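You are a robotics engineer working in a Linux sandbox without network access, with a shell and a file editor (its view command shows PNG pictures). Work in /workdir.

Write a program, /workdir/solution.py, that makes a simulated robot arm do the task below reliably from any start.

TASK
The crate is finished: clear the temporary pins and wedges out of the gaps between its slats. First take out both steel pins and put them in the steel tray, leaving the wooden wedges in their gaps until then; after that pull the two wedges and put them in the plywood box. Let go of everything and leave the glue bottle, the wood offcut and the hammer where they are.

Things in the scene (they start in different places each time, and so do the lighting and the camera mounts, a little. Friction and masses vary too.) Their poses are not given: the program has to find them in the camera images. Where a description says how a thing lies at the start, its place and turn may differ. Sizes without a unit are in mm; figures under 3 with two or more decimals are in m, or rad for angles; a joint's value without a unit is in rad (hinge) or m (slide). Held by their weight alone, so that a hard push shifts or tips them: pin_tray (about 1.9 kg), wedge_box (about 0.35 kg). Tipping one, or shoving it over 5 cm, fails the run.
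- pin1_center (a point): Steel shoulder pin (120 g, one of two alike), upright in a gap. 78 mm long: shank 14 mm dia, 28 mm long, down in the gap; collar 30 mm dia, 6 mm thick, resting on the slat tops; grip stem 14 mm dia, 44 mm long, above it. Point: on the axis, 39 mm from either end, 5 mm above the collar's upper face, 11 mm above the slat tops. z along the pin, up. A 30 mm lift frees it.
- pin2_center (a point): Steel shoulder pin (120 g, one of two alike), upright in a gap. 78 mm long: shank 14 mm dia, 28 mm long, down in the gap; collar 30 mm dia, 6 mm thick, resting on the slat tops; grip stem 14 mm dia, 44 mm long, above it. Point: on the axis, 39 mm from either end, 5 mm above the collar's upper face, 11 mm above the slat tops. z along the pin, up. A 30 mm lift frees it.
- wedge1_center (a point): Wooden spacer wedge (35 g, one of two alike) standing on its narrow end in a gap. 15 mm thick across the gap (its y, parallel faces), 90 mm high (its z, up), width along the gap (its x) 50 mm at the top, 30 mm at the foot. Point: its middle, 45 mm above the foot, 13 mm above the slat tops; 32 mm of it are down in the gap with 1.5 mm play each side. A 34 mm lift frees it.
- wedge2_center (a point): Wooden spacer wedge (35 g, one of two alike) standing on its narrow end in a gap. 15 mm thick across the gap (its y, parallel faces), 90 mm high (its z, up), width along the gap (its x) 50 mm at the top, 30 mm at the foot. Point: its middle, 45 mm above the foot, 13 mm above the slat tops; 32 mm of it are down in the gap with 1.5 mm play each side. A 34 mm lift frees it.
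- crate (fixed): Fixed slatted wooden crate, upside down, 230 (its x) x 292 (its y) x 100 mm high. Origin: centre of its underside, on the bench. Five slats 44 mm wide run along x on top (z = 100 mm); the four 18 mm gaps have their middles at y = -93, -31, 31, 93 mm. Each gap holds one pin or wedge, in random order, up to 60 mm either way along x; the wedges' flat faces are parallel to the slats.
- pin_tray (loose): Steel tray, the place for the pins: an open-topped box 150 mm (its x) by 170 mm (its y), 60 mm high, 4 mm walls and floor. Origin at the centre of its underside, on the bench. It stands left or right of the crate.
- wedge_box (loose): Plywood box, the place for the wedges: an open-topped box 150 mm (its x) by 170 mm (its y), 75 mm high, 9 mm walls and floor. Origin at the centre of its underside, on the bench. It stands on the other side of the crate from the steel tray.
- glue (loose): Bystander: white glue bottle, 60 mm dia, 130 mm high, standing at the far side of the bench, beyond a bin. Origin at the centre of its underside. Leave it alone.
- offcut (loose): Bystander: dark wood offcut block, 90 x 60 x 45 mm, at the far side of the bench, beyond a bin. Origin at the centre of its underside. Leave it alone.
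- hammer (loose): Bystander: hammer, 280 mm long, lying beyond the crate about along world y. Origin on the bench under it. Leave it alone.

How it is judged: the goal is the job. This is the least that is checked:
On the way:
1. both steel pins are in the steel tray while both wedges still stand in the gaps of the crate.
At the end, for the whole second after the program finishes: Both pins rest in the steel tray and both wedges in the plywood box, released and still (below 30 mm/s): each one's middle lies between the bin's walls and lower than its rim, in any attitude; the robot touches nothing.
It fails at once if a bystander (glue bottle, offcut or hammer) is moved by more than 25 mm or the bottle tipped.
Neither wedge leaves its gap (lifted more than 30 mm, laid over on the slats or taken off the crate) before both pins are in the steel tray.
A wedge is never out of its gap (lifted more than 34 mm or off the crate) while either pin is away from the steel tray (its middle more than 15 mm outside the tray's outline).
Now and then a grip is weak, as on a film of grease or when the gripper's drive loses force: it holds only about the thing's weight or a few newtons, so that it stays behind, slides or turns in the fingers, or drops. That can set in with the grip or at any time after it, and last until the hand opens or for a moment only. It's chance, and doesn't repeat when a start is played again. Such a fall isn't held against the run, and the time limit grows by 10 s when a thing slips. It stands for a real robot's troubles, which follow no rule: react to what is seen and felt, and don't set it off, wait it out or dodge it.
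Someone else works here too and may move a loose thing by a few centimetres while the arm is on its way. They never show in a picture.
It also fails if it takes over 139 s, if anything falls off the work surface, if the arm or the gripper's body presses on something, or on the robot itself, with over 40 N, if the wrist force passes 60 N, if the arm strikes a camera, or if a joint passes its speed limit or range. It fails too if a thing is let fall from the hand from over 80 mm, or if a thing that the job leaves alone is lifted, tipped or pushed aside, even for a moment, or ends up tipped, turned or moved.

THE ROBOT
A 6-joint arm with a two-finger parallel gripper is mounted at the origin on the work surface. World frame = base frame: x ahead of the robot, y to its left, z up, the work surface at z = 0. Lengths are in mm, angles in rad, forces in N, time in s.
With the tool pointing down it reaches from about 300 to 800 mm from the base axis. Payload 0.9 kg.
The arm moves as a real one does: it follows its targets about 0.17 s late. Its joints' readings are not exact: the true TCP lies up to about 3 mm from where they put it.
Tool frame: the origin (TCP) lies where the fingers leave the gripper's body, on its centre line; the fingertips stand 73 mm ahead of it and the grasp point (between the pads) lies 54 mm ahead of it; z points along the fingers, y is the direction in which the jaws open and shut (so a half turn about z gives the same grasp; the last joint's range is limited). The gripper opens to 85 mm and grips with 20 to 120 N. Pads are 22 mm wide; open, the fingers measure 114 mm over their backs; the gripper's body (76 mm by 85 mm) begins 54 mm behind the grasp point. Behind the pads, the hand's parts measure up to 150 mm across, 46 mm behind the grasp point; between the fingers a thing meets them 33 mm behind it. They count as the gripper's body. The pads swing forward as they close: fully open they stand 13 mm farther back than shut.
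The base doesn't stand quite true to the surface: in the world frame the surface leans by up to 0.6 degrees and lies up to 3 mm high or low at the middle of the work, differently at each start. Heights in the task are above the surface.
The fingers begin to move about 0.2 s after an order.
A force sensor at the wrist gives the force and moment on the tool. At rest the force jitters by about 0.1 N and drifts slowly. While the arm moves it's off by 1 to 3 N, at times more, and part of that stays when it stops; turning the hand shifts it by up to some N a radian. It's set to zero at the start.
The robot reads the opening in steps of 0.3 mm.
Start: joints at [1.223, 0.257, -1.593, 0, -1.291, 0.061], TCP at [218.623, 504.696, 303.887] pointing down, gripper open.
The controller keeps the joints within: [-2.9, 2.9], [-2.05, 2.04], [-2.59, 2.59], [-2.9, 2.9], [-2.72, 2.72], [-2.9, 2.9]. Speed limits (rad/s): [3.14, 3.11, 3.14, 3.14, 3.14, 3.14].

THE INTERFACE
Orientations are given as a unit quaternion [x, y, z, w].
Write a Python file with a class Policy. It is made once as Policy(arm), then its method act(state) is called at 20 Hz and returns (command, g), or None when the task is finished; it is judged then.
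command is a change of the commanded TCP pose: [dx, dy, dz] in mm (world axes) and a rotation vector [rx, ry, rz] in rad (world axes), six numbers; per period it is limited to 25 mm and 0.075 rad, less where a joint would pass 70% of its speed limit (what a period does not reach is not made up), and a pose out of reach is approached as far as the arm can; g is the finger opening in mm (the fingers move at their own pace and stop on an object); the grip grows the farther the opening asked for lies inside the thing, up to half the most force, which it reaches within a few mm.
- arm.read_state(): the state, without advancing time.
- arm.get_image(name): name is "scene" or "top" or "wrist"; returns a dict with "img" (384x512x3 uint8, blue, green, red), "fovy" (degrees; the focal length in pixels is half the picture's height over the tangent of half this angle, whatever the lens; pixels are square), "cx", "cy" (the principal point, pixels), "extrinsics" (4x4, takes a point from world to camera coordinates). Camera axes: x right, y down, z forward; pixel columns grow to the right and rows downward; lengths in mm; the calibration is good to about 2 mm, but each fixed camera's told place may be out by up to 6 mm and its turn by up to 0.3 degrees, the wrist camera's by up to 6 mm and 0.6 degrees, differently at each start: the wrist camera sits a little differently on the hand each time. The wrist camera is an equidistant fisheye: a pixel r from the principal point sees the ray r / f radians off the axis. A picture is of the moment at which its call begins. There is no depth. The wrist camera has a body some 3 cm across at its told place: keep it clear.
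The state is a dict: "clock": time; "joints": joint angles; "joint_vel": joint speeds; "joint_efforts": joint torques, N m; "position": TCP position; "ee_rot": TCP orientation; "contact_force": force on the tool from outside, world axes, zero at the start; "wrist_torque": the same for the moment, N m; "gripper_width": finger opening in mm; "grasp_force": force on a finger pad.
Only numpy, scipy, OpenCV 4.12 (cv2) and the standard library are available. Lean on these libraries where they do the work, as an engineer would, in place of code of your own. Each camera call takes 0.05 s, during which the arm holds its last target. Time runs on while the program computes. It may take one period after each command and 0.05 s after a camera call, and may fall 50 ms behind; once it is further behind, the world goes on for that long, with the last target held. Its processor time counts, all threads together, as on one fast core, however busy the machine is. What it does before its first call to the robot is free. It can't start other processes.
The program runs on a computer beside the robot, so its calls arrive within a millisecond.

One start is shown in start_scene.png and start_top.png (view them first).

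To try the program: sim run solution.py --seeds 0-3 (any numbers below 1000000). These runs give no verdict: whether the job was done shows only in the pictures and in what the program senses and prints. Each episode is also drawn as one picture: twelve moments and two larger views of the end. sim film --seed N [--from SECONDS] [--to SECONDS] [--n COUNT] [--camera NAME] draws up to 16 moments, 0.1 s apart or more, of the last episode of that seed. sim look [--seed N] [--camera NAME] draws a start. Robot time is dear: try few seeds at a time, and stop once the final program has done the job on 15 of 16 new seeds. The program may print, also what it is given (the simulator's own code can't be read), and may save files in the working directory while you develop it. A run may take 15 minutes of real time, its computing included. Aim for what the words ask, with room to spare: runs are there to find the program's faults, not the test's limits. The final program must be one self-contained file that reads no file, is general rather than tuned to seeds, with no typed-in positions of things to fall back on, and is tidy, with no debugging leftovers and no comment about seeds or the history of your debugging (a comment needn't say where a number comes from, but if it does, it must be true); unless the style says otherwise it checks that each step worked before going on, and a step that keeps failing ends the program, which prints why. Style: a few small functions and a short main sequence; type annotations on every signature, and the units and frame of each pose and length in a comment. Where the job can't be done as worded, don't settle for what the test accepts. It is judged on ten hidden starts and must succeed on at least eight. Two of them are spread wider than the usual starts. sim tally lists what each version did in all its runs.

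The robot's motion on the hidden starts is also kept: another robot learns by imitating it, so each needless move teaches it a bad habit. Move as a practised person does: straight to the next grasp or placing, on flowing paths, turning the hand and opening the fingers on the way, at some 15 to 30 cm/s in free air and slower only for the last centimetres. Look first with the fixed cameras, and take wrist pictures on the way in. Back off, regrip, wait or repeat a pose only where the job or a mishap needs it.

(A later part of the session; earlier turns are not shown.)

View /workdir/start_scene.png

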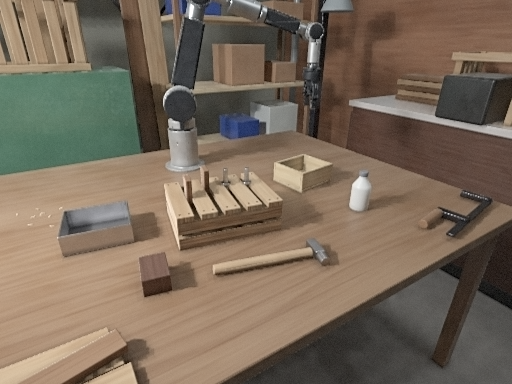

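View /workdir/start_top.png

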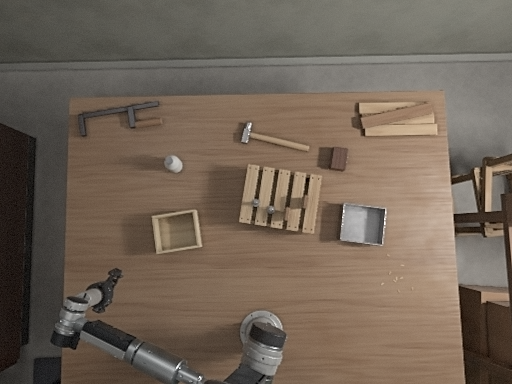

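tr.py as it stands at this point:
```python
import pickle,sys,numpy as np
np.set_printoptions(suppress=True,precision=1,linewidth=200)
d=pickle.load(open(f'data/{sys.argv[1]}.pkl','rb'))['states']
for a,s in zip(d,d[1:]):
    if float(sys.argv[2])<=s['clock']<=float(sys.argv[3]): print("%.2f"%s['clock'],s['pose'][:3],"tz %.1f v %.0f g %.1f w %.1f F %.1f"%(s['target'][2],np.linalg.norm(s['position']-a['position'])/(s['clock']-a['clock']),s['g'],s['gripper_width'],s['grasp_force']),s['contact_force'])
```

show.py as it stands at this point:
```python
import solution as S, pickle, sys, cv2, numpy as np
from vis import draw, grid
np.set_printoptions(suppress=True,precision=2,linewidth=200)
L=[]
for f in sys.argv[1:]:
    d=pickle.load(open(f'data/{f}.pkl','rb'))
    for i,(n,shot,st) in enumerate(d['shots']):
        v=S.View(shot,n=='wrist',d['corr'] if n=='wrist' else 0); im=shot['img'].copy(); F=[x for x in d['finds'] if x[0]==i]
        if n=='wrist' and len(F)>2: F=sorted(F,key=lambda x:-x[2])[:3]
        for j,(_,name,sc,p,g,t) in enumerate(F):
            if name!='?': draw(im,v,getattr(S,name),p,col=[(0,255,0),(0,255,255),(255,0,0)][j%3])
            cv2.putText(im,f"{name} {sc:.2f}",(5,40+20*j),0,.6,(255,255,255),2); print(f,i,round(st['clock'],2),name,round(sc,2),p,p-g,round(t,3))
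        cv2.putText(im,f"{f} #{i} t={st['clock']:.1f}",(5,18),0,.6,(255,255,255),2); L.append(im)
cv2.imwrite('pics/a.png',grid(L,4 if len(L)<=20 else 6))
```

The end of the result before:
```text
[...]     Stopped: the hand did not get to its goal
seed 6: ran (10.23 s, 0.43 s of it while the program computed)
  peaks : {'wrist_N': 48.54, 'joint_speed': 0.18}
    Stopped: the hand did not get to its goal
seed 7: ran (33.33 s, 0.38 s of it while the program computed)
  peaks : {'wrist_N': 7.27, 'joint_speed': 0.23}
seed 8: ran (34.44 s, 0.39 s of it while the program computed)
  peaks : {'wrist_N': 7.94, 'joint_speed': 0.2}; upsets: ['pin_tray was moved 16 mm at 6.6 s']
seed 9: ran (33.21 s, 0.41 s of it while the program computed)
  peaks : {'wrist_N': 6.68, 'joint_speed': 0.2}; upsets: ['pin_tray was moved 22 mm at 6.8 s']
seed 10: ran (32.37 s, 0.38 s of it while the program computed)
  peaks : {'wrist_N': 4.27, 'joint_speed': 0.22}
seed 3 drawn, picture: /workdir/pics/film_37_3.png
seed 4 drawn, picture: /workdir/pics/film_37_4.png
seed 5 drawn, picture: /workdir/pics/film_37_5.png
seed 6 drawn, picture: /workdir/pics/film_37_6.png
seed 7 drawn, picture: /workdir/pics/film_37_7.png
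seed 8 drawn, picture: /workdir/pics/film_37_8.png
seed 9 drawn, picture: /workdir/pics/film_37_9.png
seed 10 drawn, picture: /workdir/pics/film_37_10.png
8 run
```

```bash
cd /workdir; python3 tr.py r3 18.4 20; echo; python3 tr.py r4 6.6 7.8; echo;  python3 tr.py r5 16.3 17.5; echo; python3 tr.py r6 6.5 7.8; python3 show.py r4 r6; python3 -c "
import pickle
for i in (4,5,6): print(pickle.load(open(f'data/r{i}.pkl','rb'))['corr'])"
```

View /workdir/pics/a.png

View /workdir/pics/film_37_3.png

```text
18.43 [462.5 -11.6 147.7] tz 138.1 v 88 g 40.0 w 40.0 F 0.0 [-0.3 -0.1 -0.5]
18.48 [462.5 -11.3 144.3] tz 138.0 v 70 g 0.0 w 40.0 F 0.0 [-0.1 -0.  -0.5]
18.52 [462.4 -11.1 141.8] tz 138.0 v 50 g 0.0 w 40.0 F 0.0 [ 0.6 -0.1 -0.3]
18.57 [462.5 -10.9 140.3] tz 138.0 v 31 g 0.0 w 40.0 F 0.0 [ 0.2 -0.2 -0.4]
18.62 [462.6 -10.8 139.5] tz 138.0 v 16 g 0.0 w 40.0 F 0.0 [ 0.2 -0.2 -0.2]
18.68 [462.7 -10.8 139.1] tz 138.0 v 7 g 0.0 w 40.0 F 0.0 [ 0.  -0.2 -0.3]
18.73 [462.9 -10.8 139. ] tz 138.0 v 3 g 0.0 w 34.1 F 0.0 [ 0.2 -0.1 -0.3]
18.77 [462.9 -10.7 139. ] tz 138.0 v 1 g 0.0 w 26.7 F 0.0 [ 0.1 -0.3 -0.2]
18.82 [462.9 -10.7 138.9] tz 138.0 v 1 g 0.0 w 19.3 F 0.0 [ 0.1 -0.3 -0.2]
18.88 [463.1 -10.8 139. ] tz 138.1 v 3 g 0.0 w 14.2 F 60.2 [0.1 0.3 4.1]
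18.93 [463.1 -10.8 139. ] tz 138.7 v 1 g 0.0 w 14.2 F 60.7 [ 0.1 -0.3  5.5]
18.98 [463.1 -10.8 139. ] tz 140.1 v 0 g 0.0 w 14.2 F 60.7 [-0.  -0.4  5.6]
19.02 [463.1 -10.8 139. ] tz 142.7 v 0 g 0.0 w 14.2 F 60.7 [ 0.2 -0.4  5.6]
19.07 [463.1 -10.8 138.9] tz 146.6 v 1 g 0.0 w 14.2 F 60.4 [ 0.5 -0.5  1.3]
19.12 [463.  -10.8 138.9] tz 151.6 v 2 g 0.0 w 14.8 F 17.6 [ 0.3 -0.3 -0.7]
19.18 [461.9 -10.9 139. ] tz 157.9 v 18 g 0.0 w 15.1 F 3.4 [ 0.2 -0.6 -0.8]
19.23 [460.3 -10.9 140.1] tz 165.4 v 35 g 0.0 w 15.1 F 1.5 [-0.5 -0.8 -1.3]
19.27 [459.9 -11.  143.5] tz 174.4 v 69 g 0.0 w 15.1 F 1.2 [-0.3 -0.6 -0.9]
19.32 [460.4 -10.9 149.1] tz 185.0 v 112 g 0.0 w 15.1 F 1.0 [ 0.1 -0.5 -0.9]
19.38 [461.1 -10.9 156.2] tz 196.9 v 143 g 0.0 w 15.1 F 0.8 [ 0.  -0.9 -0.6]
19.43 [461.6 -10.9 164.4] tz 209.3 v 165 g 0.0 w 15.1 F 0.6 [-0.3 -0.8 -0.4]
19.48 [461.9 -10.9 173.6] tz 221.0 v 183 g 0.0 w 14.8 F 0.7 [ 0.4 -0.6 -0.9]
19.52 [462.  -10.9 183.8] tz 230.6 v 204 g 0.0 w 7.7 F 0.0 [ 1.3 -0.9 -0.8]
19.57 [462.1 -10.7 194.9] tz 230.6 v 222 g 0.0 w 0.9 F 0.0 [ 0.6 -0.2  0.2]

6.63 [ 512.8 -272.3  142.9] tz 105.6 v 201 g 0.0 w 12.2 F 59.6 [ 0.3  1.  -1.5]
6.68 [ 513.2 -272.6  133.3] tz 99.4 v 192 g 0.0 w 12.2 F 59.6 [-0.4  0.8 -1.7]
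6.73 [ 513.4 -272.8  124.6] tz 93.0 v 174 g 0.0 w 12.2 F 59.6 [-0.2  2.  -1.7]
6.78 [ 513.5 -272.9  116.9] tz 86.8 v 155 g 0.0 w 12.2 F 59.6 [-0.   1.  -2.3]
6.83 [ 513.5 -273.1  109.7] tz 81.1 v 143 g 0.0 w 12.2 F 59.6 [ 0.5  1.2 -1.5]
6.88 [ 513.2 -273.1  102.8] tz 76.4 v 137 g 0.0 w 12.2 F 59.6 [ 0.4  1.6 -1.2]
6.93 [ 512.8 -273.1   96.2] tz 72.9 v 133 g 0.0 w 12.2 F 59.6 [ 0.9  1.8 -0.8]
6.98 [ 512.4 -273.1   89.9] tz 70.7 v 126 g 0.0 w 12.2 F 59.6 [ 1.1  1.1 -1.2]
7.03 [ 511.9 -273.1   84.2] tz 69.5 v 115 g 0.0 w 12.2 F 59.6 [ 0.2  0.9 -1.6]
7.08 [ 511.5 -273.1   79.3] tz 69.1 v 97 g 0.0 w 12.2 F 59.6 [ 0.1  1.  -2.1]
7.13 [ 511.2 -273.    75.6] tz 69.0 v 75 g 0.0 w 12.2 F 59.6 [ 0.3  0.8 -1.9]
7.18 [ 511.6 -273.3   74.3] tz 69.0 v 27 g 0.0 w 12.2 F 63.7 [-1.2  3.5 34. ]
7.23 [ 511.8 -273.4   74.3] tz 69.0 v 5 g 0.0 w 12.2 F 63.4 [-2.8  4.4 31.5]
7.28 [ 512.  -273.5   74.3] tz 69.0 v 3 g 0.0 w 12.2 F 63.5 [-3.4  5.1 31.8]
7.33 [ 512.1 -273.5   74.3] tz 69.0 v 2 g 0.0 w 12.2 F 63.5 [-3.9  5.5 32. ]
7.38 [ 512.2 -273.5   74.3] tz 69.0 v 1 g 0.0 w 12.2 F 63.5 [-4.3  5.6 31.9]
7.43 [ 512.2 -273.5   74.3] tz 69.0 v 1 g 0.0 w 12.2 F 63.5 [-4.4  5.8 32. ]
7.48 [ 512.2 -273.6   74.3] tz 69.0 v 0 g 0.0 w 12.2 F 63.5 [-4.6  5.8 32.2]
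7.53 [ 512.2 -273.6   74.3] tz 69.0 v 0 g 0.0 w 12.2 F 63.5 [-4.6  5.9 32. ]
7.58 [ 512.2 -273.6   74.2] tz 69.0 v 0 g 0.0 w 12.2 F 63.5 [-4.6  5.9 32. ]
7.63 [ 512.2 -273.6   74.2] tz 69.0 v 0 g 0.0 w 12.2 F 63.5 [-4.7  5.9 32. ]
7.68 [ 512.3 -273.6   74.3] tz 69.0 v 0 g 0.0 w 12.2 F 63.5 [-4.6  5.9 32. ]
7.73 [ 512.3 -273.6   74.2] tz 69.0 v 0 g 0.0 w 12.2 F 63.5 [-4.6  5.9 32.1]
7.78 [ 512.3 -273.6   74.3] tz 69.0 v 0 g 0.0 w 12.2 F 63.5 [-4.7  6.  32.1]

16.33 [391.7 424.7 124.2] tz 93.1 v 172 g 0.0 w 12.2 F 58.5 [ 0.6 -0.4 -1.2]
16.38 [391.6 424.6 116.6] tz 86.9 v 152 g 0.0 w 12.2 F 58.5 [ 1.  -0.2 -1. ]
16.43 [391.6 424.5 109.6] tz 81.2 v 141 g 0.0 w 12.2 F 58.5 [ 1.3 -0.5 -1.7]
16.48 [391.4 424.4 102.8] tz 76.5 v 136 g 0.0 w 12.2 F 58.5 [ 1.3 -0.4 -1.1]
16.53 [391.  424.3  96.2] tz 73.0 v 132 g 0.0 w 12.2 F 58.5 [ 0.8 -0.2 -1.5]
16.58 [390.4 424.2  89.9] tz 70.7 v 127 g 0.0 w 12.2 F 58.5 [ 1.1  0.1 -2.4]
16.63 [389.9 424.1  84.1] tz 69.5 v 115 g 0.0 w 12.2 F 58.5 [ 0.4 -0.5 -1.4]
16.68 [389.4 424.1  79.3] tz 69.1 v 98 g 0.0 w 12.2 F 58.5 [ 1.  -0.6 -1.3]
16.73 [389.  424.   75.6] tz 69.0 v 75 g 0.0 w 12.2 F 58.4 [ 0.9 -0.4 -1.6]
16.78 [388.7 424.   73. ] tz 69.0 v 52 g 0.0 w 12.2 F 58.4 [ 0.4 -0.3 -1.3]
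16.83 [388.6 424.1  71.4] tz 69.0 v 31 g 0.0 w 12.2 F 58.4 [ 0.6 -0.6 -1.3]
16.88 [388.6 424.2  71. ] tz 69.0 v 8 g 0.0 w 12.2 F 59.5 [ 0.3 -1.8  9.2]
16.93 [388.7 424.3  71. ] tz 69.0 v 1 g 0.0 w 12.2 F 59.5 [ 0.  -2.1  9.1]
16.98 [388.8 424.5  71. ] tz 69.0 v 3 g 0.0 w 12.2 F 59.5 [ 0.1 -1.9  9.1]
17.03 [388.9 424.5  71. ] tz 69.0 v 2 g 0.0 w 12.2 F 59.5 [-0.2 -1.9  9.1]
17.08 [388.9 424.6  71. ] tz 69.0 v 1 g 0.0 w 12.2 F 59.5 [-0.3 -2.1  9.2]
17.13 [388.9 424.6  71. ] tz 69.0 v 0 g 0.0 w 12.2 F 59.5 [-0.4 -2.1  9.2]
17.18 [388.9 424.6  71. ] tz 69.0 v 0 g 0.0 w 12.2 F 59.5 [-0.3 -2.1  9.2]
17.23 [388.9 424.6  71. ] tz 69.0 v 0 g 0.0 w 12.2 F 59.5 [-0.4 -2.2  9.2]
17.28 [388.9 424.6  71. ] tz 69.0 v 0 g 0.0 w 12.2 F 59.5 [-0.4 -2.2  9.2]
17.33 [388.9 424.6  71. ] tz 69.0 v 0 g 0.0 w 12.2 F 59.5 [-0.3 -2.2  9.2]
17.38 [388.9 424.6  71. ] tz 69.0 v 0 g 0.0 w 12.2 F 59.5 [-0.4 -2.2  9.2]
17.43 [388.9 424.6  71. ] tz 69.0 v 0 g 0.0 w 12.2 F 59.5 [-0.3 -2.2  9.2]
17.48 [388.9 424.6  71. ] tz 69.0 v 0 g 0.0 w 12.2 F 59.5 [-0.4 -2.2  9.2]

6.53 [510.7 398.1 171.3] tz 127.1 v 201 g 0.0 w 11.9 F 59.8 [-0.  -1.2 -1.9]
6.58 [511.4 398.7 162. ] tz 118.9 v 186 g 0.0 w 11.9 F 59.8 [ 0.4 -1.3 -1.3]
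6.63 [512.  399.2 152.3] tz 111.9 v 195 g 0.0 w 11.9 F 59.8 [ 0.1 -1.5 -1.7]
6.68 [512.4 399.5 142.4] tz 105.6 v 200 g 0.0 w 11.9 F 59.8 [ 0.9 -0.7 -1.6]
6.73 [512.5 399.7 132.8] tz 99.4 v 191 g 0.0 w 11.9 F 59.8 [ 0.9 -0.3 -1.7]
6.78 [512.6 399.7 124.1] tz 93.0 v 173 g 0.0 w 11.9 F 59.8 [ 0.8 -0.6 -1. ]
6.83 [512.6 399.7 116.3] tz 86.8 v 157 g 0.0 w 11.9 F 59.8 [ 1.  -0.7 -1.1]
6.88 [512.5 399.6 109.1] tz 81.1 v 144 g 0.0 w 11.9 F 59.8 [ 0.6 -1.4 -1.6]
6.93 [512.3 399.5 102.3] tz 76.4 v 136 g 0.0 w 11.9 F 59.8 [ 0.6 -0.7 -0.7]
6.98 [512.2 399.4  95.8] tz 72.9 v 130 g 0.0 w 11.9 F 59.8 [ 0.7 -0.9 -1.2]
7.03 [512.  399.2  89.6] tz 70.7 v 124 g 0.0 w 11.9 F 59.8 [ 0.2 -0.5 -1.4]
7.08 [511.7 399.   84. ] tz 69.5 v 113 g 0.0 w 11.9 F 59.8 [ 0.1 -0.8 -1.4]
7.13 [511.8 398.8  79.6] tz 69.1 v 87 g 0.0 w 11.9 F 63.9 [-1.9 -3.  31. ]
7.18 [513.1 399.1  79.3] tz 69.0 v 24 g 0.0 w 11.9 F 64.3 [-2.8 -3.5 38.4]
7.23 [513.5 399.3  79.3] tz 69.0 v 9 g 0.0 w 11.9 F 64.6 [-4.8 -5.2 39.7]
7.28 [513.9 399.5  79.2] tz 69.0 v 7 g 0.0 w 11.9 F 65.2 [-5.5 -6.2 45. ]
7.33 [514.2 399.5  79.1] tz 69.0 v 5 g 0.0 w 11.9 F 65.5 [-6.1 -6.3 46.9]
7.38 [514.4 399.6  79.1] tz 69.0 v 3 g 0.0 w 11.9 F 65.6 [-6.3 -6.8 47.4]
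7.43 [514.4 399.6  79.1] tz 69.0 v 1 g 0.0 w 11.9 F 65.7 [-6.5 -6.8 47.8]
7.48 [514.5 399.6  79.1] tz 69.0 v 1 g 0.0 w 11.9 F 65.7 [-6.6 -7.2 48. ]
7.53 [514.8 399.9  79.1] tz 69.0 v 6 g 0.0 w 11.9 F 65.7 [-6.1 -6.1 47.6]
7.58 [514.8 399.9  79.1] tz 69.0 v 1 g 0.0 w 11.9 F 65.7 [-6.2 -5.9 47.7]
7.63 [514.8 399.9  79.1] tz 69.0 v 0 g 0.0 w 11.9 F 65.7 [-6.2 -5.7 47.8]
7.68 [514.8 399.9  79.1] tz 69.0 v 0 g 0.0 w 11.9 F 65.7 [-6.1 -5.8 47.7]
7.73 [514.8 399.9  79.1] tz 69.0 v 0 g 0.0 w 11.9 F 65.7 [-6.2 -5.8 47.8]
7.78 [514.8 399.9  79.1] tz 69.0 v 0 g 0.0 w 11.9 F 65.7 [-6.1 -5.7 47.7]
r4 0 0.0 CRATE 0.74 [458.   100.     0.    -0.24] [-92.   100.     0.    -0.24] 0.163
r4 0 0.0 TRAY 1.12 [ 506.25 -237.78    0.     -0.15] [  6.25 102.22   0.    -0.15] 0.068
r4 0 0.0 TRAY 0.77 [442. 468.   0.   0.] [-58. -72.   0.   0.] 0.072
r4 0 0.0 BOX 0.69 [444. 460.   0.   0.] [-56. -80.   0.   0.] 0.068
r4 2 2.68 PIN 0.96 [474.95   0.89 100.    -0.24] [ 6.01 -0.7   0.    0.  ] 0.004
r4 3 3.13 PIN 0.85 [475.19   1.86 100.    -0.24] [0.24 0.97 0.   0.  ] 0.004
r4 4 5.78 TRAY 1.25 [ 515.98 -243.77    0.     -0.12] [ 9.73 -5.99  0.    0.02] 0.032
r4 5 6.33 TRAY 1.19 [ 514.49 -243.58    0.     -0.12] [-1.49  0.19  0.    0.  ] 0.027
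r6 0 0.0 CRATE 0.78 [594.    52.     0.    -0.07] [44.   52.    0.   -0.07] 0.159
r6 0 0.0 TRAY 0.73 [ 522.46 -335.74    0.      0.15] [22.46 52.26  0.    0.15] 0.071
r6 0 0.0 TRAY 1.01 [504.23 365.99   0.    -0.06] [   4.23 -126.01    0.     -0.06] 0.072
r6 0 0.0 BOX 0.82 [ 524.23 -333.99    0.      0.15] [24.23 54.01  0.    0.15] 0.068
r6 2 2.58 PIN 0.94 [554.71  89.28 100.    -0.07] [2.35 1.34 0.   0.  ] 0.004
r6 3 3.03 PIN 0.86 [554.74  89.78 100.    -0.07] [0.03 0.5  0.   0.  ] 0.004
r6 4 5.83 TRAY 1.14 [510.4  368.63   0.    -0.06] [6.17 2.64 0.   0.  ] 0.032
r6 5 6.38 TRAY 1.19 [510.31 367.13   0.    -0.06] [-0.09 -1.5   0.    0.  ] 0.024
[-0.19621263  3.24184282 -4.30022741]
[-1.39765212  5.92904264 -0.46154294]
[-2.20295897 -0.21496474  4.60334247]
```

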